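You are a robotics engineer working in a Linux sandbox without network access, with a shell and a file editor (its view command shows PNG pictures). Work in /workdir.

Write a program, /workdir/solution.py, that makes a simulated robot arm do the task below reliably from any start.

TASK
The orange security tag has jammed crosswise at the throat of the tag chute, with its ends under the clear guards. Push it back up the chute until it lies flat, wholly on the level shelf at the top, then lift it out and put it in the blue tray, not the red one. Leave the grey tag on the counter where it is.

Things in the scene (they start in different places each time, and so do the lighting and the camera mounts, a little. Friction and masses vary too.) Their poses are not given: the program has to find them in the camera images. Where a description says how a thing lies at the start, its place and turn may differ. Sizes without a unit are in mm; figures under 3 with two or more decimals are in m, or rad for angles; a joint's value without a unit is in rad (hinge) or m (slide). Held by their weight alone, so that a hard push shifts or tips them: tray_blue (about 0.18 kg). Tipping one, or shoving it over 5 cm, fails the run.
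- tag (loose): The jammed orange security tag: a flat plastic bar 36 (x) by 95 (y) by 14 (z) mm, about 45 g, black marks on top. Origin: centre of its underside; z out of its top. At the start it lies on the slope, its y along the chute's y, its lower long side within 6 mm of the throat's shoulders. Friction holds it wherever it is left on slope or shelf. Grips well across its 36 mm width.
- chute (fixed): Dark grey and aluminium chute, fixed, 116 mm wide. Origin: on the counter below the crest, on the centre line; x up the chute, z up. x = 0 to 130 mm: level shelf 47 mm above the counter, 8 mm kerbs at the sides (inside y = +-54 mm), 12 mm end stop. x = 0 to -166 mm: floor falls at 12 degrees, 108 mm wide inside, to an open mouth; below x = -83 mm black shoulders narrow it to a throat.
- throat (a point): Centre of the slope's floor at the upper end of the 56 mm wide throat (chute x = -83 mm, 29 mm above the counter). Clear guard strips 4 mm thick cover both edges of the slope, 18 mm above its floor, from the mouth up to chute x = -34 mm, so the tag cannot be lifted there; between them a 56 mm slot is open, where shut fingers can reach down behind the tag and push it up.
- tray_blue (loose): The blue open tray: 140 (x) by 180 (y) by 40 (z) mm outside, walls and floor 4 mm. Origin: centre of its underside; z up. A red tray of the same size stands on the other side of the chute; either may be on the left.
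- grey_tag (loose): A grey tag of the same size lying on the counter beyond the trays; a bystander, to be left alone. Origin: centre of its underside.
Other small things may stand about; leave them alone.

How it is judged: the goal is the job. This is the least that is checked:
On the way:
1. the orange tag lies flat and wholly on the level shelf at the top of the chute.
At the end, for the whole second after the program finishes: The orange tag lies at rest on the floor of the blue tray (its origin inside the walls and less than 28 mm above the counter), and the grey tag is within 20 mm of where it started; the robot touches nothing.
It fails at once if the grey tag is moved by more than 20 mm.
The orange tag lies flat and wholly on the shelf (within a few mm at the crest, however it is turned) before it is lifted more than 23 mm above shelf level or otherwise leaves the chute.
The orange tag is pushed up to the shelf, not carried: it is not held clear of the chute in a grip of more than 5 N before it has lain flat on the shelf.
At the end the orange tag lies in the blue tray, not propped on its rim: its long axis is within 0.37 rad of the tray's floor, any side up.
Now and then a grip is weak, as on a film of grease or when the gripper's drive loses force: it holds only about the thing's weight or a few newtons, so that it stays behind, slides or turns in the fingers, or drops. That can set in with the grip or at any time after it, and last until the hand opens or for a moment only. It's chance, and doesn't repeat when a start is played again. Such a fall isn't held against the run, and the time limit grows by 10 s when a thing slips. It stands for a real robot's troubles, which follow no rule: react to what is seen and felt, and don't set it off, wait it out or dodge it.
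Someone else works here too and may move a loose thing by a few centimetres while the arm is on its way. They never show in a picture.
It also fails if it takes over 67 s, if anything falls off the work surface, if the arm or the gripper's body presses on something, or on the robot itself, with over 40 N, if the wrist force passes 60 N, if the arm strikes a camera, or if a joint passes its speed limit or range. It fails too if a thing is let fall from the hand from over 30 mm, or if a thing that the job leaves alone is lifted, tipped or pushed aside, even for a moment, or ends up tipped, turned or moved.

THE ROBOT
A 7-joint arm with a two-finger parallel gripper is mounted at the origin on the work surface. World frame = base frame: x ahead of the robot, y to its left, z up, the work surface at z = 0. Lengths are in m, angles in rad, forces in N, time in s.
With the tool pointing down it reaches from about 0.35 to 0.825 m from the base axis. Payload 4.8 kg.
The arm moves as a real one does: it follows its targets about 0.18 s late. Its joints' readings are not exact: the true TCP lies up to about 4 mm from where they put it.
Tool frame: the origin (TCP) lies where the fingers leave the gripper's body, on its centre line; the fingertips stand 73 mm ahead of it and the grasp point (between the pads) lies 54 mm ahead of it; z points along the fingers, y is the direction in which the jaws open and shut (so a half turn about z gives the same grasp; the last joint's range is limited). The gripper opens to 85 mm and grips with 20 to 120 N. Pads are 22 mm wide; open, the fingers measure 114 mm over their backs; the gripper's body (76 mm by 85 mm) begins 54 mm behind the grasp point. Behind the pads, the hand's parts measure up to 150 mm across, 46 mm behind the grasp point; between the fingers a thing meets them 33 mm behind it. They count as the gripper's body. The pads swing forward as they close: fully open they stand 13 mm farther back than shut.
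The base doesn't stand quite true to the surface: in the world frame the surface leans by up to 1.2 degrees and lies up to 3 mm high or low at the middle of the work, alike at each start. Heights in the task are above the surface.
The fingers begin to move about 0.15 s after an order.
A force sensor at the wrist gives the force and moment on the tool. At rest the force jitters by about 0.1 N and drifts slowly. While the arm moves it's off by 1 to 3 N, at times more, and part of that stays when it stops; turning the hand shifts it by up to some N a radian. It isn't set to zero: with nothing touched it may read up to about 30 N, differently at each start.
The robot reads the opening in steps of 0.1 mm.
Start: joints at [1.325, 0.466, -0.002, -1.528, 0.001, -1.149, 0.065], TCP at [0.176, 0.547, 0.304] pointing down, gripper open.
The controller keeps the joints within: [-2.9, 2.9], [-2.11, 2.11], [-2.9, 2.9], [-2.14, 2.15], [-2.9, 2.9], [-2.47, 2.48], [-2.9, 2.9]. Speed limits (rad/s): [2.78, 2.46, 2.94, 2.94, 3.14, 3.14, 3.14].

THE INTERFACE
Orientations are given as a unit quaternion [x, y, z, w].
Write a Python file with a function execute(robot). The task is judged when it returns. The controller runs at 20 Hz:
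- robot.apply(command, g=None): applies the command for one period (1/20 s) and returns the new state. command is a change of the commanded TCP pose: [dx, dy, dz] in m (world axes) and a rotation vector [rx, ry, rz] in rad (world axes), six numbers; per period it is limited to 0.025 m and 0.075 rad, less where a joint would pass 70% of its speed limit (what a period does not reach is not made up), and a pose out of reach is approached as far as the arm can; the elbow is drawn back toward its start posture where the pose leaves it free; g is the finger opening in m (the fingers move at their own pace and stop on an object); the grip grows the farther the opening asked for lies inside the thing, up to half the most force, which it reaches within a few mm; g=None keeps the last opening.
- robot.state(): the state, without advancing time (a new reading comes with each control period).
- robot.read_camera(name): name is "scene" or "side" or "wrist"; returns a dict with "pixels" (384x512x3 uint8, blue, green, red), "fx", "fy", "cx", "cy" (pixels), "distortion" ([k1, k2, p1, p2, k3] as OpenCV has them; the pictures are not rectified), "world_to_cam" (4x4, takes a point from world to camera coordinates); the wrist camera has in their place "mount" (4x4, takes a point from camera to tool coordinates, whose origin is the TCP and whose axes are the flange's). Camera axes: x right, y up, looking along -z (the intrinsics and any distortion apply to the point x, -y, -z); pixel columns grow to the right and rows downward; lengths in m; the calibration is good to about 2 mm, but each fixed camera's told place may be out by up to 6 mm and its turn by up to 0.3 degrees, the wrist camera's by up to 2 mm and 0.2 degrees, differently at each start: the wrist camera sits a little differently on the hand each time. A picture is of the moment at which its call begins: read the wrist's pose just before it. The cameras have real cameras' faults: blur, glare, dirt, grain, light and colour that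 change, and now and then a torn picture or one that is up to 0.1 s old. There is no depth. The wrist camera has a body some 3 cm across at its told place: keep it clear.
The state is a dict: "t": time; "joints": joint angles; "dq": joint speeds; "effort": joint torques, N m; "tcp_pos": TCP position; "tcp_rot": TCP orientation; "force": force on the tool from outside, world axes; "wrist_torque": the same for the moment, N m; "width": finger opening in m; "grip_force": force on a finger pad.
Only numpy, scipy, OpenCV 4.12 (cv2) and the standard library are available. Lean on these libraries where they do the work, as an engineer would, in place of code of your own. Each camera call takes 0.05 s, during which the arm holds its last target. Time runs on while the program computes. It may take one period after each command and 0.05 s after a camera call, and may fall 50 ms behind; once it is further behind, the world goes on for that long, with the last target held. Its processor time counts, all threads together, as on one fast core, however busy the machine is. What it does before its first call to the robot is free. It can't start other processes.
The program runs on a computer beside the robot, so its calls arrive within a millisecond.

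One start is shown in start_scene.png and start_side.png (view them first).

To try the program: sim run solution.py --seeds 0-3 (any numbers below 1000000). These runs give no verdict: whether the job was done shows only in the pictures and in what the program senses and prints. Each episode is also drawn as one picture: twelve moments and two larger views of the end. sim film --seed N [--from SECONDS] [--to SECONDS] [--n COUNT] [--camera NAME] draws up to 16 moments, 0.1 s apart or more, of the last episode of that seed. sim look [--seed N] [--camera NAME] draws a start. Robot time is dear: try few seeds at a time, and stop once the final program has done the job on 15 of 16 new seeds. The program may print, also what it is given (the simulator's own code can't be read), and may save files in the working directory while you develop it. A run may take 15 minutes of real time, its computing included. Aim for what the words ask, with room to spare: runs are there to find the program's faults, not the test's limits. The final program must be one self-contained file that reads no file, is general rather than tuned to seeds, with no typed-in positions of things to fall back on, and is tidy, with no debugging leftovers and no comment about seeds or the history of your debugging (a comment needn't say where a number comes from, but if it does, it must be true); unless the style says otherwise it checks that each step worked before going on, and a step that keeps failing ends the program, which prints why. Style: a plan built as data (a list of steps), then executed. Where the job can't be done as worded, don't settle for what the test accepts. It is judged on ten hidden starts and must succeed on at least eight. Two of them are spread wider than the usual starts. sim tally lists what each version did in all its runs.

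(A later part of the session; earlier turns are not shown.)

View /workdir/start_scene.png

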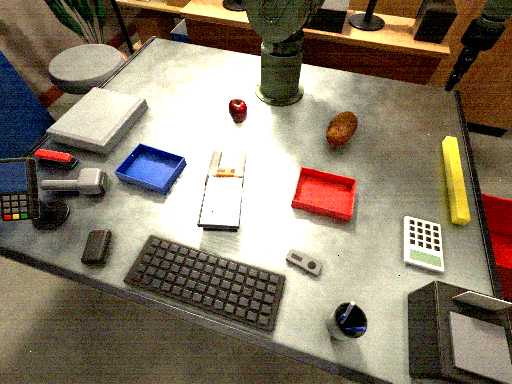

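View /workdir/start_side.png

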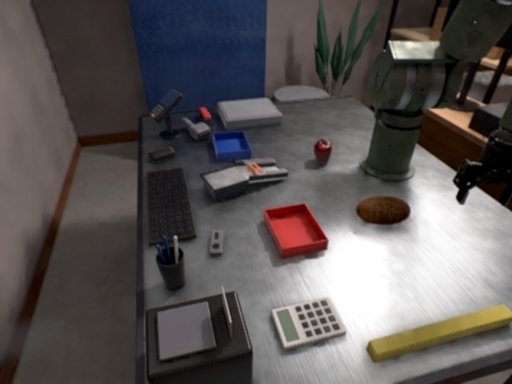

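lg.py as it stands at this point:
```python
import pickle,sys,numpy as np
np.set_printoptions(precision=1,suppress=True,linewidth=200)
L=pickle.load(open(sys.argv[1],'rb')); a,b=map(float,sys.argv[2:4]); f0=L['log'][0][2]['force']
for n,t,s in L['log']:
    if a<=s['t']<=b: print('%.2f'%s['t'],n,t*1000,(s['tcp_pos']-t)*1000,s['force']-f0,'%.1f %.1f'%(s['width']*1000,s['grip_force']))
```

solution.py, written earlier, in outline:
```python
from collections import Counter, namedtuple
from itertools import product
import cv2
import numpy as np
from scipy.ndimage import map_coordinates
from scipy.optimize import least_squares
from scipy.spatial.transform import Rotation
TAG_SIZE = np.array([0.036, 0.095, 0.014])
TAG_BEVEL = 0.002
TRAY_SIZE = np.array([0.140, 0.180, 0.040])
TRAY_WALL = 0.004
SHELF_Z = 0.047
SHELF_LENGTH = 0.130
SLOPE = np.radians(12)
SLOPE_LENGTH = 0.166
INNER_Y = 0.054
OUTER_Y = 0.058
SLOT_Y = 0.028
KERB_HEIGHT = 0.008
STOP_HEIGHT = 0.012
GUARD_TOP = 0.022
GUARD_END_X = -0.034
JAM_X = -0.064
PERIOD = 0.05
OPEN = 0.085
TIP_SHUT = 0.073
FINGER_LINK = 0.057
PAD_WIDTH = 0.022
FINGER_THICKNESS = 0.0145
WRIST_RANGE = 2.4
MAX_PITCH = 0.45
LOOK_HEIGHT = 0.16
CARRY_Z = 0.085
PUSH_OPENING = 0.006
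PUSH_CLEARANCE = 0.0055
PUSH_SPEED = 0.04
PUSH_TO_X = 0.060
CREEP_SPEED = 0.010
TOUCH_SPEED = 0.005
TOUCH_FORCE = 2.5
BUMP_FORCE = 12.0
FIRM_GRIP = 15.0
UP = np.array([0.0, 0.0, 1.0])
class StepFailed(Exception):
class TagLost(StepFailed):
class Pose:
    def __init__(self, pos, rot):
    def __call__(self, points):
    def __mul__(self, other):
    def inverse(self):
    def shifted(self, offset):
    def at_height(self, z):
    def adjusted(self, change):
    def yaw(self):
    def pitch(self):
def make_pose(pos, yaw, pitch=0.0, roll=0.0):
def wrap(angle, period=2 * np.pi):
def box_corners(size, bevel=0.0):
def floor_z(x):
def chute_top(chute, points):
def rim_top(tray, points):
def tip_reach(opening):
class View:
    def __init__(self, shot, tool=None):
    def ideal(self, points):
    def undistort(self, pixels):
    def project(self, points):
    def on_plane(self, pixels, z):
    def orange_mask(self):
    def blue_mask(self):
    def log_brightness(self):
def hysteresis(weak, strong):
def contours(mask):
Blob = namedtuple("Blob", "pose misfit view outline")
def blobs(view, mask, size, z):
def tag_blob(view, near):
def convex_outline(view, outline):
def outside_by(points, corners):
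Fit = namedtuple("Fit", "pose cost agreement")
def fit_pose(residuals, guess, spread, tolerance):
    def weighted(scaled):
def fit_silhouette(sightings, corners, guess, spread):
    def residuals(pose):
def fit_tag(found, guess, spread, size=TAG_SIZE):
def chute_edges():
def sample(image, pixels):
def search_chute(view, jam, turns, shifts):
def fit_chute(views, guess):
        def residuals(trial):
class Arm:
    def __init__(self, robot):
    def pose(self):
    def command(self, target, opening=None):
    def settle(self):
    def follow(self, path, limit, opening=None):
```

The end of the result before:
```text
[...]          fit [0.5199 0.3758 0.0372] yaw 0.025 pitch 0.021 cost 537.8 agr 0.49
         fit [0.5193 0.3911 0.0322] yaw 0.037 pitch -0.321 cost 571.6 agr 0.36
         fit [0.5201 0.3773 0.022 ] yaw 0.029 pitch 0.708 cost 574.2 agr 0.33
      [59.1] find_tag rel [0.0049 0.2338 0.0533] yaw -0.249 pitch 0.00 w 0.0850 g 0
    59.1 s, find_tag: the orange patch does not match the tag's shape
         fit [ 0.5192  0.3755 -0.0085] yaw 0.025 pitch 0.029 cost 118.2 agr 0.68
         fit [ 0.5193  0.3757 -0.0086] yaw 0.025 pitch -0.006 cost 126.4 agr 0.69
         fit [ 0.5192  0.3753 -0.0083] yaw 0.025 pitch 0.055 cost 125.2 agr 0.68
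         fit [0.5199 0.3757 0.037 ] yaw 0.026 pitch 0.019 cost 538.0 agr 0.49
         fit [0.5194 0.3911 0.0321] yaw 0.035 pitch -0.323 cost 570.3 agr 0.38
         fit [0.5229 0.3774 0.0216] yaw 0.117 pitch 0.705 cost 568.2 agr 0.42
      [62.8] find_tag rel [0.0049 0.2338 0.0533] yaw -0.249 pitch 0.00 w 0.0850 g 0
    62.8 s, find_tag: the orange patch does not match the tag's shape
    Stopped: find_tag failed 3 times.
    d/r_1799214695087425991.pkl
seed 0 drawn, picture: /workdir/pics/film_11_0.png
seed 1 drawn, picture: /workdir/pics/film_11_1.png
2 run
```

```bash
cd /workdir; python3 lg.py d/r_1799214693338422450.pkl 6 35 | awk 'NR%3==0'; cat > vw.py <<'E'
import sys,pickle
from solution import *
ims=[]
for f in sys.argv[2:]:
  L=pickle.load(open(f,'rb'))
  for n,shot,tool in L['views']:
    if not any(n.startswith(k) for k in sys.argv[1].split(',')): continue
    v=View(shot,None if tool is None else Pose(tool[0],Rotation.from_quat(tool[1])))
    im=shot['pixels'].copy()
    for c in contours(v.orange_mask()): im[c[:,1],c[:,0]]=(0,255,0)
    for c in contours(v.blue_mask()): im[c[:,1],c[:,0]]=(0,255,255)
    cv2.putText(im,n,(5,15),0,.5,(0,0,255)); ims.append(im)
ims=ims[:16]
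while len(ims)%4: ims.append(ims[0]*0)
cv2.imwrite('d/m.png',np.vstack([np.hstack(ims[i:i+4]) for i in range(0,len(ims),4)]))
E
python3 vw.py lift,carry,lay,check_t d/r_1799214693338422450.pkl d/r_1799214695087425991.pkl
```

View /workdir/d/m.png

```text
6.43 push_tag [617.3 -22.4 205.8] [ 3.8 -1.1  3. ] [0.1 0.2 0. ] 85.0 0.0
6.58 push_tag [610.9 -18.5 202.4] [ 7.  -5.   4.4] [ 0.  -0.1 -0.1] 65.8 0.0
6.73 push_tag [601.1 -12.6 197.2] [10.9 -9.2  6.4] [ 0.2 -0.4  0.3] 43.4 0.0
6.88 push_tag [588.9  -5.3 190.8] [ 14.2 -10.9   8.3] [ 1.2 -0.1  1.2] 19.7 0.0
7.03 push_tag [575.    3.1 183.5] [ 16.4 -11.9   9.5] [ 1.4 -1.   0.4] 6.0 0.0
7.18 push_tag [560.3  12.  175.7] [ 17.7 -12.4  10.2] [0.6 0.2 0.7] 6.0 0.0
7.33 push_tag [545.6  20.8 168. ] [ 18.2 -12.2  11.2] [ 1.8 -0.9 -0.1] 6.0 0.0
7.48 push_tag [531.7  29.2 160.6] [ 18.  -11.4  12.4] [ 1.4 -0.3 -0.2] 6.0 0.0
7.63 push_tag [519.4  36.6 154.2] [ 16.8 -10.   13.1] [ 1.2 -1.2 -0.3] 6.0 0.0
7.78 push_tag [509.7  42.5 149.1] [14.  -8.2 11.5] [ 2.  -0.8 -0.3] 6.0 0.0
7.93 push_tag [503.2  46.3 145.7] [10.1 -5.9  9. ] [ 1.4 -0.5  0.5] 6.0 0.0
8.08 push_tag [500.9  47.8 144.4] [ 5.4 -3.1  6.3] [ 1.7 -1.4  0.2] 6.0 0.0
8.23 push_tag [500.9  47.8 144.4] [ 1.8 -2.6  3.7] [ 1.6 -2.2  0.3] 6.0 0.0
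8.38 push_tag [500.9  47.8 144.4] [0.1 0.2 1.1] [ 1.4 -2.1  0.4] 6.0 0.0
8.53 push_tag [500.9  47.8 144.4] [-0.7  2.2 -1. ] [ 1.7 -1.7 -0.2] 6.0 0.0
8.68 push_tag [500.9  47.8 144.4] [-0.3  1.  -0.1] [ 1.6 -2.2 -0.3] 6.0 0.0
8.83 push_tag [500.9  47.8 144.4] [0.2 0.5 1. ] [ 1.6 -2.  -0.1] 6.0 0.0
8.98 push_tag [500.9  47.8 144.4] [0.2 0.4 1. ] [ 1.5 -2.1  0.2] 6.0 0.0
9.13 push_tag [500.9  47.8 144.4] [0.1 0.3 0.5] [ 1.6 -2.1  0. ] 6.0 0.0
9.28 push_tag [500.9  47.8 144.4] [0.  0.3 0.5] [ 1.6 -2.1  0. ] 6.0 0.0
9.43 push_tag [500.9  47.8 144.4] [0.1 0.3 0.7] [ 1.7 -2.1  0. ] 6.0 0.0
9.58 push_tag [500.9  47.8 143.2] [0.2 0.3 1.9] [ 1.6 -2.1 -0. ] 6.0 0.0
9.73 push_tag [500.9  47.7 137.6] [0.5 0.4 6.4] [ 1.6 -2.1 -0.1] 6.0 0.0
9.88 push_tag [500.9  47.7 129.4] [ 1.4  0.8 12. ] [ 1.5 -2.2  0.1] 6.0 0.0
10.03 push_tag [500.8  47.7 120.5] [ 1.7  0.8 13.9] [ 1.9 -1.1 -0.3] 6.0 0.0
10.18 push_tag [500.8  47.7 113. ] [ 0.4  0.4 10. ] [ 1.5 -1.5 -0.2] 6.0 0.0
10.33 push_tag [500.8  47.7 108.7] [-0.7  0.1  4.8] [ 1.9 -2.1 -0.5] 6.0 0.0
10.48 push_tag [500.8  47.7 108.4] [-0.5  0.1  1.1] [ 1.9 -1.9 -0.2] 6.0 0.0
10.63 push_tag [500.8  47.7 108.4] [-0.3  0.1  0. ] [ 1.8 -2.2  0.2] 6.0 0.0
10.78 push_tag [500.8  47.7 108.4] [-0.6  0.1 -0.9] [ 1.4 -2.2  0.2] 6.0 0.0
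10.93 push_tag [500.8  47.7 108.4] [-0.7  0.1 -1.1] [ 1.7 -2.2 -0.1] 6.0 0.0
11.08 push_tag [500.8  47.7 108.4] [-0.1  0.2  0.1] [ 1.7 -2.2 -0.3] 6.0 0.0
11.23 push_tag [500.8  47.7 108.4] [0.3 0.4 0.9] [ 1.6 -1.9 -0.1] 6.0 0.0
11.38 push_tag [500.8  47.7 108.4] [0.2 0.3 0.8] [ 1.4 -2.1 -0.1] 6.0 0.0
11.53 push_tag [500.8  47.7 106.9] [0.1 0.3 1.9] [ 1.5 -2.1  0. ] 6.0 0.0
11.68 push_tag [500.8  47.7 105.4] [0.3 0.4 2.6] [ 1.7 -2.1  0.2] 6.0 0.0
11.83 push_tag [500.8  47.7 104.7] [0.5 0.4 2.6] [ 1.6 -2.1 -0.1] 6.0 0.0
11.98 push_tag [500.8  47.7 103.9] [0.6 0.4 2.6] [ 1.9 -2.   0.1] 6.0 0.0
12.13 push_tag [500.8  47.7 103.2] [0.7 0.5 2.8] [ 1.7 -2.1 -0.2] 6.0 0.0
12.28 push_tag [500.8  47.7 102.4] [0.8 0.5 3. ] [ 1.7 -2.  -0.1] 6.0 0.0
12.43 push_tag [500.8  47.7 101.7] [0.7 0.5 2.8] [ 1.5 -1.8  0.1] 6.0 0.0
12.58 push_tag [500.8  47.7 100.9] [0.3 0.4 1.9] [ 1.8 -1.8 -0.1] 6.0 0.0
12.73 push_tag [500.8  47.7 100.2] [0.  0.3 1.4] [ 1.5 -2.  -0. ] 6.0 0.0
12.88 push_tag [500.8  47.7  99.4] [0.1 0.3 1.5] [ 1.7 -1.9  0.1] 6.0 0.0
13.03 push_tag [500.8  47.7  98.7] [0.2 0.3 1.6] [ 1.8 -2.1  0.1] 6.0 0.0
13.18 push_tag [500.8  47.7  97.9] [0.2 0.3 1.6] [ 1.7 -1.9  0.2] 6.0 0.0
13.33 push_tag [500.8  47.7  97.2] [0.1 0.3 1.5] [ 1.6 -2.1 -0. ] 6.0 0.0
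13.48 push_tag [500.8  47.7  96.4] [0.1 0.3 1.5] [ 1.3 -1.8  0.1] 6.0 0.0
13.63 push_tag [500.8  47.7  95.7] [0.1 0.3 1.5] [ 1.5 -2.   0. ] 6.0 0.0
13.78 push_tag [500.8  47.7  94.9] [0.1 0.3 1.5] [ 1.7 -2.   0.1] 6.0 0.0
13.93 push_tag [500.8  47.7 101.5] [ 0.2  0.3 -5.6] [-0.  -0.7 13.3] 6.0 6.6
14.08 push_tag [500.8  47.7 101.5] [ 0.3  0.2 -5.5] [-2.9  1.7  5.9] 6.0 3.4
14.23 push_tag [500.8  47.7 101.5] [-0.3  0.  -3.8] [ 1.4 -2.1 -0. ] 6.0 0.0
14.38 push_tag [500.8  47.7 101.5] [ 0.2  0.2 -1. ] [ 1.7 -2.3  0. ] 6.0 0.0
14.53 push_tag [500.8  47.7 101.5] [0.8 0.3 0.7] [ 1.9 -2.   0.2] 6.0 0.0
14.68 push_tag [504.6  46.6 102.3] [-3.1  1.4  0. ] [ 1.7 -1.9 -0.2] 6.0 0.0
14.83 push_tag [510.4  45.  103.6] [-10.3   1.4  -1.4] [ 0.8 -2.  -0.4] 6.0 0.0
14.98 push_tag [516.2  43.4 104.9] [-9.3  1.6  0.4] [ 1.1 -1.9 -0.3] 6.0 0.0
15.13 push_tag [521.9  41.7 106.1] [-6.1  2.2  1.1] [ 0.8 -1.7  0.4] 6.0 0.2
15.28 push_tag [527.7  40.1 107.4] [-6.9  2.1 -0.8] [ 1.3 -1.7  0.2] 6.0 0.2
15.43 push_tag [533.5  38.5 108.6] [-7.   2.1 -1.4] [ 1.4 -2.   0.2] 6.0 0.2
15.58 push_tag [539.2  36.8 109.9] [-6.5  2.2 -0.8] [ 1.6 -2.5 -0.1] 6.0 0.1
15.73 push_tag [545.   35.2 111.1] [-6.3  2.2 -0.5] [ 2.1 -1.8  0.1] 6.0 0.1
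15.88 push_tag [550.7  33.5 112.4] [-6.4  2.2 -0.7] [ 1.6 -1.8  0.2] 6.0 0.2
16.03 push_tag [556.5  31.9 113.7] [-6.5  2.2 -0.9] [ 1.6 -2.   0.6] 6.0 0.2
16.18 push_tag [562.3  30.3 114.9] [-6.5  2.2 -0.8] [ 1.3 -2.1  0.3] 6.0 0.1
16.33 push_tag [568.   28.6 116.2] [-6.4  2.2 -0.8] [ 1.5 -2.   0. ] 6.0 0.1
16.48 push_tag [573.8  27.  117.4] [-6.4  2.2 -0.8] [ 1.7 -2.  -0.3] 6.0 0.1
16.63 push_tag [579.6  25.4 118.7] [-6.4  2.2 -0.8] [ 1.4 -1.8  0.1] 6.0 0.1
16.78 push_tag [585.3  23.7 120. ] [-6.4  2.2 -0.8] [ 1.5 -1.9 -0. ] 6.0 0.1
16.93 push_tag [591.1  22.1 120.8] [-6.4  2.2 -0.3] [ 2.  -2.4 -0.3] 6.0 0.0
17.08 push_tag [596.9  20.4 120.8] [-6.3  2.2  0.6] [ 1.7 -2.2  0.6] 6.0 0.0
17.23 push_tag [602.6  18.8 120.8] [-6.4  2.2  0.7] [ 1.6 -2.3  0.2] 6.0 0.1
17.38 push_tag [608.4  17.2 120.7] [-6.5  2.2  0.5] [ 1.5 -2.3 -0.2] 6.0 0.1
17.53 push_tag [614.2  15.5 120.7] [-6.5  2.2  0.5] [ 1.7 -1.7 -1. ] 6.0 0.0
17.68 push_tag [619.9  13.9 120.7] [-6.4  2.2  0.7] [ 1.  -1.6 -0. ] 6.0 0.0
17.83 push_tag [625.7  12.3 120.7] [-6.4  2.2  0.7] [ 1.6 -1.7  0. ] 6.0 0.0
17.98 push_tag [629.5  11.2 120.7] [-4.5  1.7  0.7] [ 1.  -1.6  0.2] 6.0 0.1
18.13 push_tag [629.5  11.2 120.7] [-0.5  0.5  0.2] [ 1.5 -1.9  0.1] 6.0 0.1
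18.28 push_tag [629.5  11.2 120.7] [-0.3  0.3 -0.1] [ 1.8 -2.  -0.2] 6.0 0.0
18.43 push_tag [623.3  12.9 122.6] [ 6.  -1.2 -2.1] [ 1.5 -1.9  0. ] 6.0 0.0
18.58 check_shelf [619.9  13.9 124.9] [ 6.8 -2.4 -3.4] [ 1.8 -1.8  0.1] 6.0 0.0
18.73 check_shelf [619.9  13.9 138. ] [  1.1  -1.8 -12.7] [ 1.1 -2.  -0.3] 6.0 0.0
18.88 check_shelf [619.9  13.9 153.7] [  0.4  -0.2 -16.8] [ 1.9 -1.5 -0.1] 6.0 0.0
19.03 check_shelf [620.   13.8 158.1] [-2.6  0.2 -7.8] [ 1.  -1.9  0.1] 6.0 0.0
19.18 check_shelf [621.   12.5 159.9] [-1.8  1.6 -0.8] [ 1.2 -2.3  0.8] 11.9 0.0
19.33 check_shelf [623.    9.8 163.3] [-2.9  5.2 -3.6] [ 1.1 -2.1 -0.8] 34.3 0.0
19.48 check_shelf [625.7   6.1 168.1] [-4.2  7.2 -7. ] [ 1.1 -1.8 -0.4] 56.6 0.0
19.63 check_shelf [629.    1.6 173.9] [-4.5  8.  -7.7] [ 1.2 -0.7 -0.1] 77.6 0.0
19.78 check_shelf [632.7  -3.3 180.3] [-4.9  8.6 -8. ] [ 1.6 -1.1 -0.3] 85.0 0.0
19.93 check_shelf [636.4  -8.4 186.8] [-5.8  8.9 -8.7] [ 1.3 -1.  -0.1] 85.0 0.0
20.08 check_shelf [640.1 -13.3 193.2] [-6.   8.8 -8.8] [ 1.2 -0.6 -1.1] 85.0 0.0
20.23 check_shelf [643.4 -17.8 199. ] [-5.4  8.4 -8.1] [ 0.2 -0.4 -0.4] 85.0 0.0
20.38 check_shelf [646.2 -21.5 203.8] [-4.8  7.6 -7. ] [ 1.  0. -0.] 85.0 0.0
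20.53 check_shelf [648.2 -24.2 207.3] [-3.9  6.4 -5.6] [ 0.3 -0.1  0.2] 85.0 0.0
20.68 check_shelf [649.1 -25.5 209. ] [-2.7  4.9 -3.6] [ 0.7 -0.1 -0.4] 85.0 0.0
20.83 check_shelf [649.2 -25.6 209.1] [-1.3  3.6 -1.5] [-0.1  0.2  0.3] 85.0 0.0
20.98 check_shelf [649.2 -25.6 209.1] [0.4 0.3 0.6] [ 0.1 -0.2 -0.1] 85.0 0.0
21.13 check_shelf [649.2 -25.6 209.1] [ 0.5 -2.1  2.3] [ 0.1  0.3 -0.1] 85.0 0.0
21.28 check_shelf [649.2 -25.6 209.1] [ 0.8 -0.5  3.6] [0.1 0.7 0.1] 85.0 0.0
21.43 check_shelf [649.2 -25.6 209.1] [0.7 0.2 2.8] [0.  0.3 0. ] 85.0 0.0
21.58 check_shelf [649.2 -25.6 209.1] [0.2 0.3 0.9] [-0.1  0.4 -0.3] 85.0 0.0
21.73 check_shelf [649.2 -25.6 209.1] [0.  0.3 0.2] [ 0.1  0.3 -0.3] 85.0 0.0
22.03 grip_tag [650.5 -21.3 201.9] [-1.2 -3.6  7.7] [0.1 0.2 0.4] 85.0 0.0
22.18 grip_tag [653.6 -11.5 185.6] [ -3.7 -10.2  18.9] [ 0.1 -0.   0. ] 65.8 0.0
22.33 grip_tag [656.8  -1.  167.9] [ -3.7 -11.4  21.1] [0.8 0.7 0.6] 58.0 0.0
22.48 grip_tag [658.9   5.7 156.8] [-3.7 -7.  12.3] [-0.5  0.1  0. ] 58.0 0.0
22.63 grip_tag [659.    6.2 155.9] [-2.4 -1.   0.3] [-0.4  0.1 -0.5] 58.0 0.0
22.78 grip_tag [659.    6.2 155.9] [-0.7 -0.3 -0.7] [ 0.   0.1 -0.4] 58.0 0.0
22.93 grip_tag [659.    6.2 155.9] [-0.  -0.3  0.3] [-0.1  0.6  0.1] 58.0 0.0
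23.08 grip_tag [659.    6.2 155.9] [ 0.2 -0.1  1.1] [-0.1  0.1  0.1] 58.0 0.0
23.23 grip_tag [659.    6.2 155.9] [0.5 0.1 1.9] [-0.1  0.3  0.2] 58.0 0.0
23.38 grip_tag [659.    6.2 155.9] [0.8 0.3 2.6] [ 0.   0.2 -0.1] 58.0 0.0
23.53 grip_tag [659.    6.2 155.9] [0.8 0.3 2.5] [ 0.   0.5 -0.1] 58.0 0.0
23.83 grip_tag [659.2   6.2 148.1] [-0.1  0.4  7.8] [-0.1  0.1  0.3] 58.0 0.0
23.98 grip_tag [659.4   6.1 135. ] [ 1.3  0.3 16.1] [ 0.3 -0.   0.7] 58.0 0.0
24.13 grip_tag [659.5   6.1 131.1] [2.  0.3 8.2] [ 0.2  0.4 -0. ] 58.0 0.0
24.28 grip_tag [659.5   6.1 131.1] [ 0.9  0.5 -0.2] [ 0.3  0.4 -0.3] 58.0 0.0
24.43 grip_tag [659.5   6.1 131.1] [ 0.8  0.4 -0.6] [0.2 0.  0.2] 58.0 0.0
24.58 grip_tag [659.5   6.1 131.1] [ 0.4  0.3 -0.5] [0.2 0.2 0.2] 58.0 0.0
24.73 grip_tag [659.5   6.1 131.1] [-0.1  0.3 -0.4] [-0.3  0.2  0.1] 58.0 0.0
24.88 grip_tag [659.5   6.1 131.1] [-0.5  0.3 -0.3] [0.1 0.3 0.2] 58.0 0.0
25.03 grip_tag [659.5   6.1 131.1] [-1.   0.3 -0.3] [ 0.1  0.3 -0.1] 58.0 0.0
25.18 grip_tag [659.5   6.1 130.1] [-1.4  0.3  0.8] [ 0.   0.1 -0.1] 58.0 0.0
25.33 grip_tag [659.5   6.1 128.6] [-1.7  0.2  2.4] [-0.1  0.3 -0.1] 58.0 0.0
25.48 grip_tag [659.5   6.1 127.1] [-0.3  0.3  4.5] [0.1 0.3 0.2] 58.0 0.0
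25.63 grip_tag [659.5   6.1 125.6] [0.8 0.3 5. ] [0.  0.  0.2] 58.0 0.0
25.78 grip_tag [659.5   6.1 124.1] [0.1 0.3 2.8] [0.1 0.5 0.1] 58.0 0.0
25.93 grip_tag [659.5   6.1 122.6] [-0.2  0.3  1.8] [0.1 0.  0.1] 58.0 0.0
26.08 grip_tag [659.5   6.1 121.1] [0.1 0.3 2.2] [-0.   0.2  0.4] 58.0 0.0
26.23 grip_tag [659.5   6.1 119.6] [0.2 0.3 2.7] [0.  0.  0.1] 58.0 0.0
26.38 grip_tag [659.5   6.1 118.1] [0.2 0.3 2.5] [-0.1 -0.3 -0.1] 58.0 0.0
26.53 grip_tag [659.5   6.1 116.9] [0.1 0.3 2. ] [ 0.1  0.2 -0.1] 58.0 0.0
26.68 grip_tag [659.5   6.1 116.1] [0.  0.3 1.5] [-0.1  0.3 -0. ] 58.0 0.0
26.83 grip_tag [659.5   6.1 115.4] [0.1 0.3 1.5] [-0.1  0.1  0.1] 58.0 0.0
26.98 grip_tag [659.5   6.1 114.6] [0.2 0.3 1.7] [-0.2 -0.1 -0. ] 58.0 0.0
27.13 grip_tag [659.5   6.1 113.9] [0.2 0.3 1.6] [0.1 0.1 0. ] 58.0 0.0
27.28 grip_tag [659.5   6.1 113.1] [0.1 0.3 1.5] [ 0.2  0.2 -0.1] 58.0 0.0
27.43 grip_tag [659.5   6.1 112.4] [0.1 0.3 1.5] [0.2 0.2 0.1] 58.0 0.0
27.58 grip_tag [659.5   6.1 111.6] [0.1 0.3 1.5] [0.2 0.3 0.2] 58.0 0.0
27.73 grip_tag [659.5   6.1 110.9] [0.1 0.3 1.5] [ 0.   0.2 -0. ] 58.0 0.0
27.88 grip_tag [659.5   6.1 110.1] [0.1 0.3 1.5] [-0.   0.2 -0.1] 58.0 0.0
28.03 grip_tag [659.5   6.1 117.2] [ 0.3  0.3 -5.8] [-6.1  0.1  7. ] 58.0 3.3
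28.18 grip_tag [659.5   6.1 117.2] [ 0.6  0.5 -5.3] [ 0.1  0.2 -0.3] 58.0 0.0
28.33 grip_tag [659.5   6.1 117.2] [-0.1  0.4 -3.2] [0.1 0.5 0.1] 58.0 0.0
28.48 grip_tag [659.5   6.1 117.2] [ 0.3  0.3 -0.2] [-0.1  0.1 -0. ] 58.0 0.0
28.63 grip_tag [659.5   6.1 117.2] [0.5 0.4 0.9] [ 0.2  0.2 -0. ] 58.0 0.0
28.78 grip_tag [659.5   6.1 117.2] [0.4 0.3 1. ] [ 0.1  0.3 -0.2] 52.1 0.0
28.93 grip_tag [659.5   6.1 117.2] [0.5 0.3 1.4] [-2.5  3.3 24. ] 34.3 61.4
29.08 lift_tag [659.5   6.1 118.1] [0.7 0.2 0.7] [ 0.1  0.2 -0.3] 34.3 59.7
29.23 lift_tag [659.5   6.1 127.2] [-0.4  0.4 -8.4] [ 0.1 -0.2 -1. ] 35.8 8.2
29.38 lift_tag [659.5   6.1 136.4] [ -1.3   0.3 -12. ] [-0.2 -0.1 -0.6] 35.8 6.7
29.53 lift_tag [659.5   6.1 137.2] [ 0.8  0.3 -1.6] [-0.1  1.2 -0.8] 35.8 6.7
29.68 lift_tag [659.5   6.1 137.2] [1.4 0.4 3. ] [ 0.1  0.2 -0.4] 35.8 6.7
29.83 lift_tag [659.5   6.1 137.2] [0.9 0.  3. ] [ 0.1  0.2 -0.5] 35.8 6.7
29.98 lift_tag [659.5   6.1 137.2] [0.8 0.4 3. ] [ 0.4  0.5 -0.3] 35.8 6.7
30.13 lift_tag [659.5   6.1 137.2] [0.6 0.7 2.5] [-0.1  0.2 -0.2] 35.8 6.7
30.28 lift_tag [659.5   6.1 137.2] [0.  0.5 1. ] [ 0.3  0.3 -0.3] 35.8 6.7
30.58 lift_tag [659.5   6.1 136.2] [0.2 0.1 1.6] [ 0.2 -0.1 -0.5] 35.8 6.7
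30.73 lift_tag [659.5   6.1 134.7] [0.4 0.1 3. ] [-0.   0.3 -0.2] 35.8 6.7
30.88 lift_tag [659.5   6.1 133.2] [-0.1  0.6  3.1] [ 0.   0.2 -0.1] 35.8 6.7
31.03 lift_tag [659.5   6.1 131.7] [0.1 0.4 2.8] [ 0.   0.1 -0.5] 35.8 6.7
31.18 lift_tag [659.5   6.1 130.2] [0.9 0.4 3. ] [ 0.1  0.2 -0.2] 35.8 6.7
31.33 lift_tag [659.5   6.1 128.7] [1.6 0.3 3.4] [ 0.1  0.3 -0.1] 35.8 6.7
31.48 lift_tag [659.5   6.1 127.2] [2.  0.2 3.7] [-0.1  0.2 -0. ] 35.8 6.7
31.63 lift_tag [659.5   6.1 125.7] [2.1 0.1 3.6] [ 0.2  0.3 -0. ] 35.8 6.7
31.78 lift_tag [659.5   6.1 124.2] [0.6 0.5 2.7] [ 0.2  0.5 -0.3] 35.8 6.7
31.93 lift_tag [659.5   6.1 122.7] [0.3 0.6 2.5] [ 0.   0.1 -0.4] 35.8 6.7
32.08 lift_tag [659.5   6.1 122. ] [0.2 0.4 1.8] [ 0.2  0.3 -0.2] 35.8 6.7
32.23 lift_tag [659.5   6.1 121.2] [0.1 0.3 1.5] [ 0.1  0.3 -0.3] 35.8 6.7
32.38 lift_tag [659.5   6.1 120.5] [0.2 0.2 1.6] [ 0.1  0.2 -0.3] 35.8 6.7
32.53 lift_tag [659.5   6.1 119.7] [0.2 0.1 1.6] [ 0.1  0.2 -0.4] 35.8 6.7
32.68 lift_tag [659.5   6.1 119. ] [0.2 0.  1.6] [ 0.1 -0.1 -0.1] 35.8 6.7
32.83 lift_tag [659.5   6.1 118.2] [0.1 0.6 1.5] [-0.   0.1 -0.2] 35.8 6.7
32.98 lift_tag [659.5   6.1 117.5] [0.1 0.6 1.5] [-0.1  0.2 -0.1] 35.8 6.7
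33.13 lift_tag [659.5   6.1 116.7] [0.1 0.5 1.5] [0.  0.5 0.8] 35.8 6.9
33.28 lift_tag [659.5   6.1 116. ] [0.2 0.4 1.6] [-0.1  0.5  0.8] 35.8 6.8
33.43 lift_tag [659.5   6.1 115.2] [0.2 0.3 1.6] [0.  0.3 1.1] 35.9 6.7
33.58 lift_tag [659.5   6.1 114.5] [0.1 0.3 1.5] [-0.2  0.4  0.8] 35.9 6.7
33.73 lift_tag [659.5   6.1 113.7] [0.1 0.2 1.5] [-0.2  0.5  0.7] 35.9 6.7
33.88 lift_tag [659.5   6.1 116. ] [ 0.3  0.  -1.1] [ 0.2  0.9 13.6] 36.0 8.0
34.03 lift_tag [659.5   6.1 116. ] [ 0.3 -0.  -1.1] [ 0.1  1.  13. ] 36.0 7.7
34.18 lift_tag [659.5   6.1 116. ] [ 0.3 -0.  -1.1] [ 0.2  1.1 13.1] 36.0 7.7
34.33 lift_tag [659.5   6.1 116. ] [ 0.2 -0.  -1.2] [ 0.1  0.3 -0.1] 52.0 0.0
34.48 lift_tag [659.5   6.1 117.2] [ 0.1  0.2 -2.4] [0.2 0.2 0.1] 52.0 0.0
34.63 lift_tag [659.5   6.1 130.8] [ -1.3   0.7 -15.6] [-0.   0.4 -0.3] 52.0 0.0
34.78 lift_tag [659.5   6.1 148.9] [ -4.7   0.1 -24.9] [ 0.6  0.7 -0.3] 52.0 0.0
34.93 lift_tag [659.5   6.1 158. ] [ -2.9   0.2 -13.3] [-0.3  0.7 -0.4] 52.0 0.0
```

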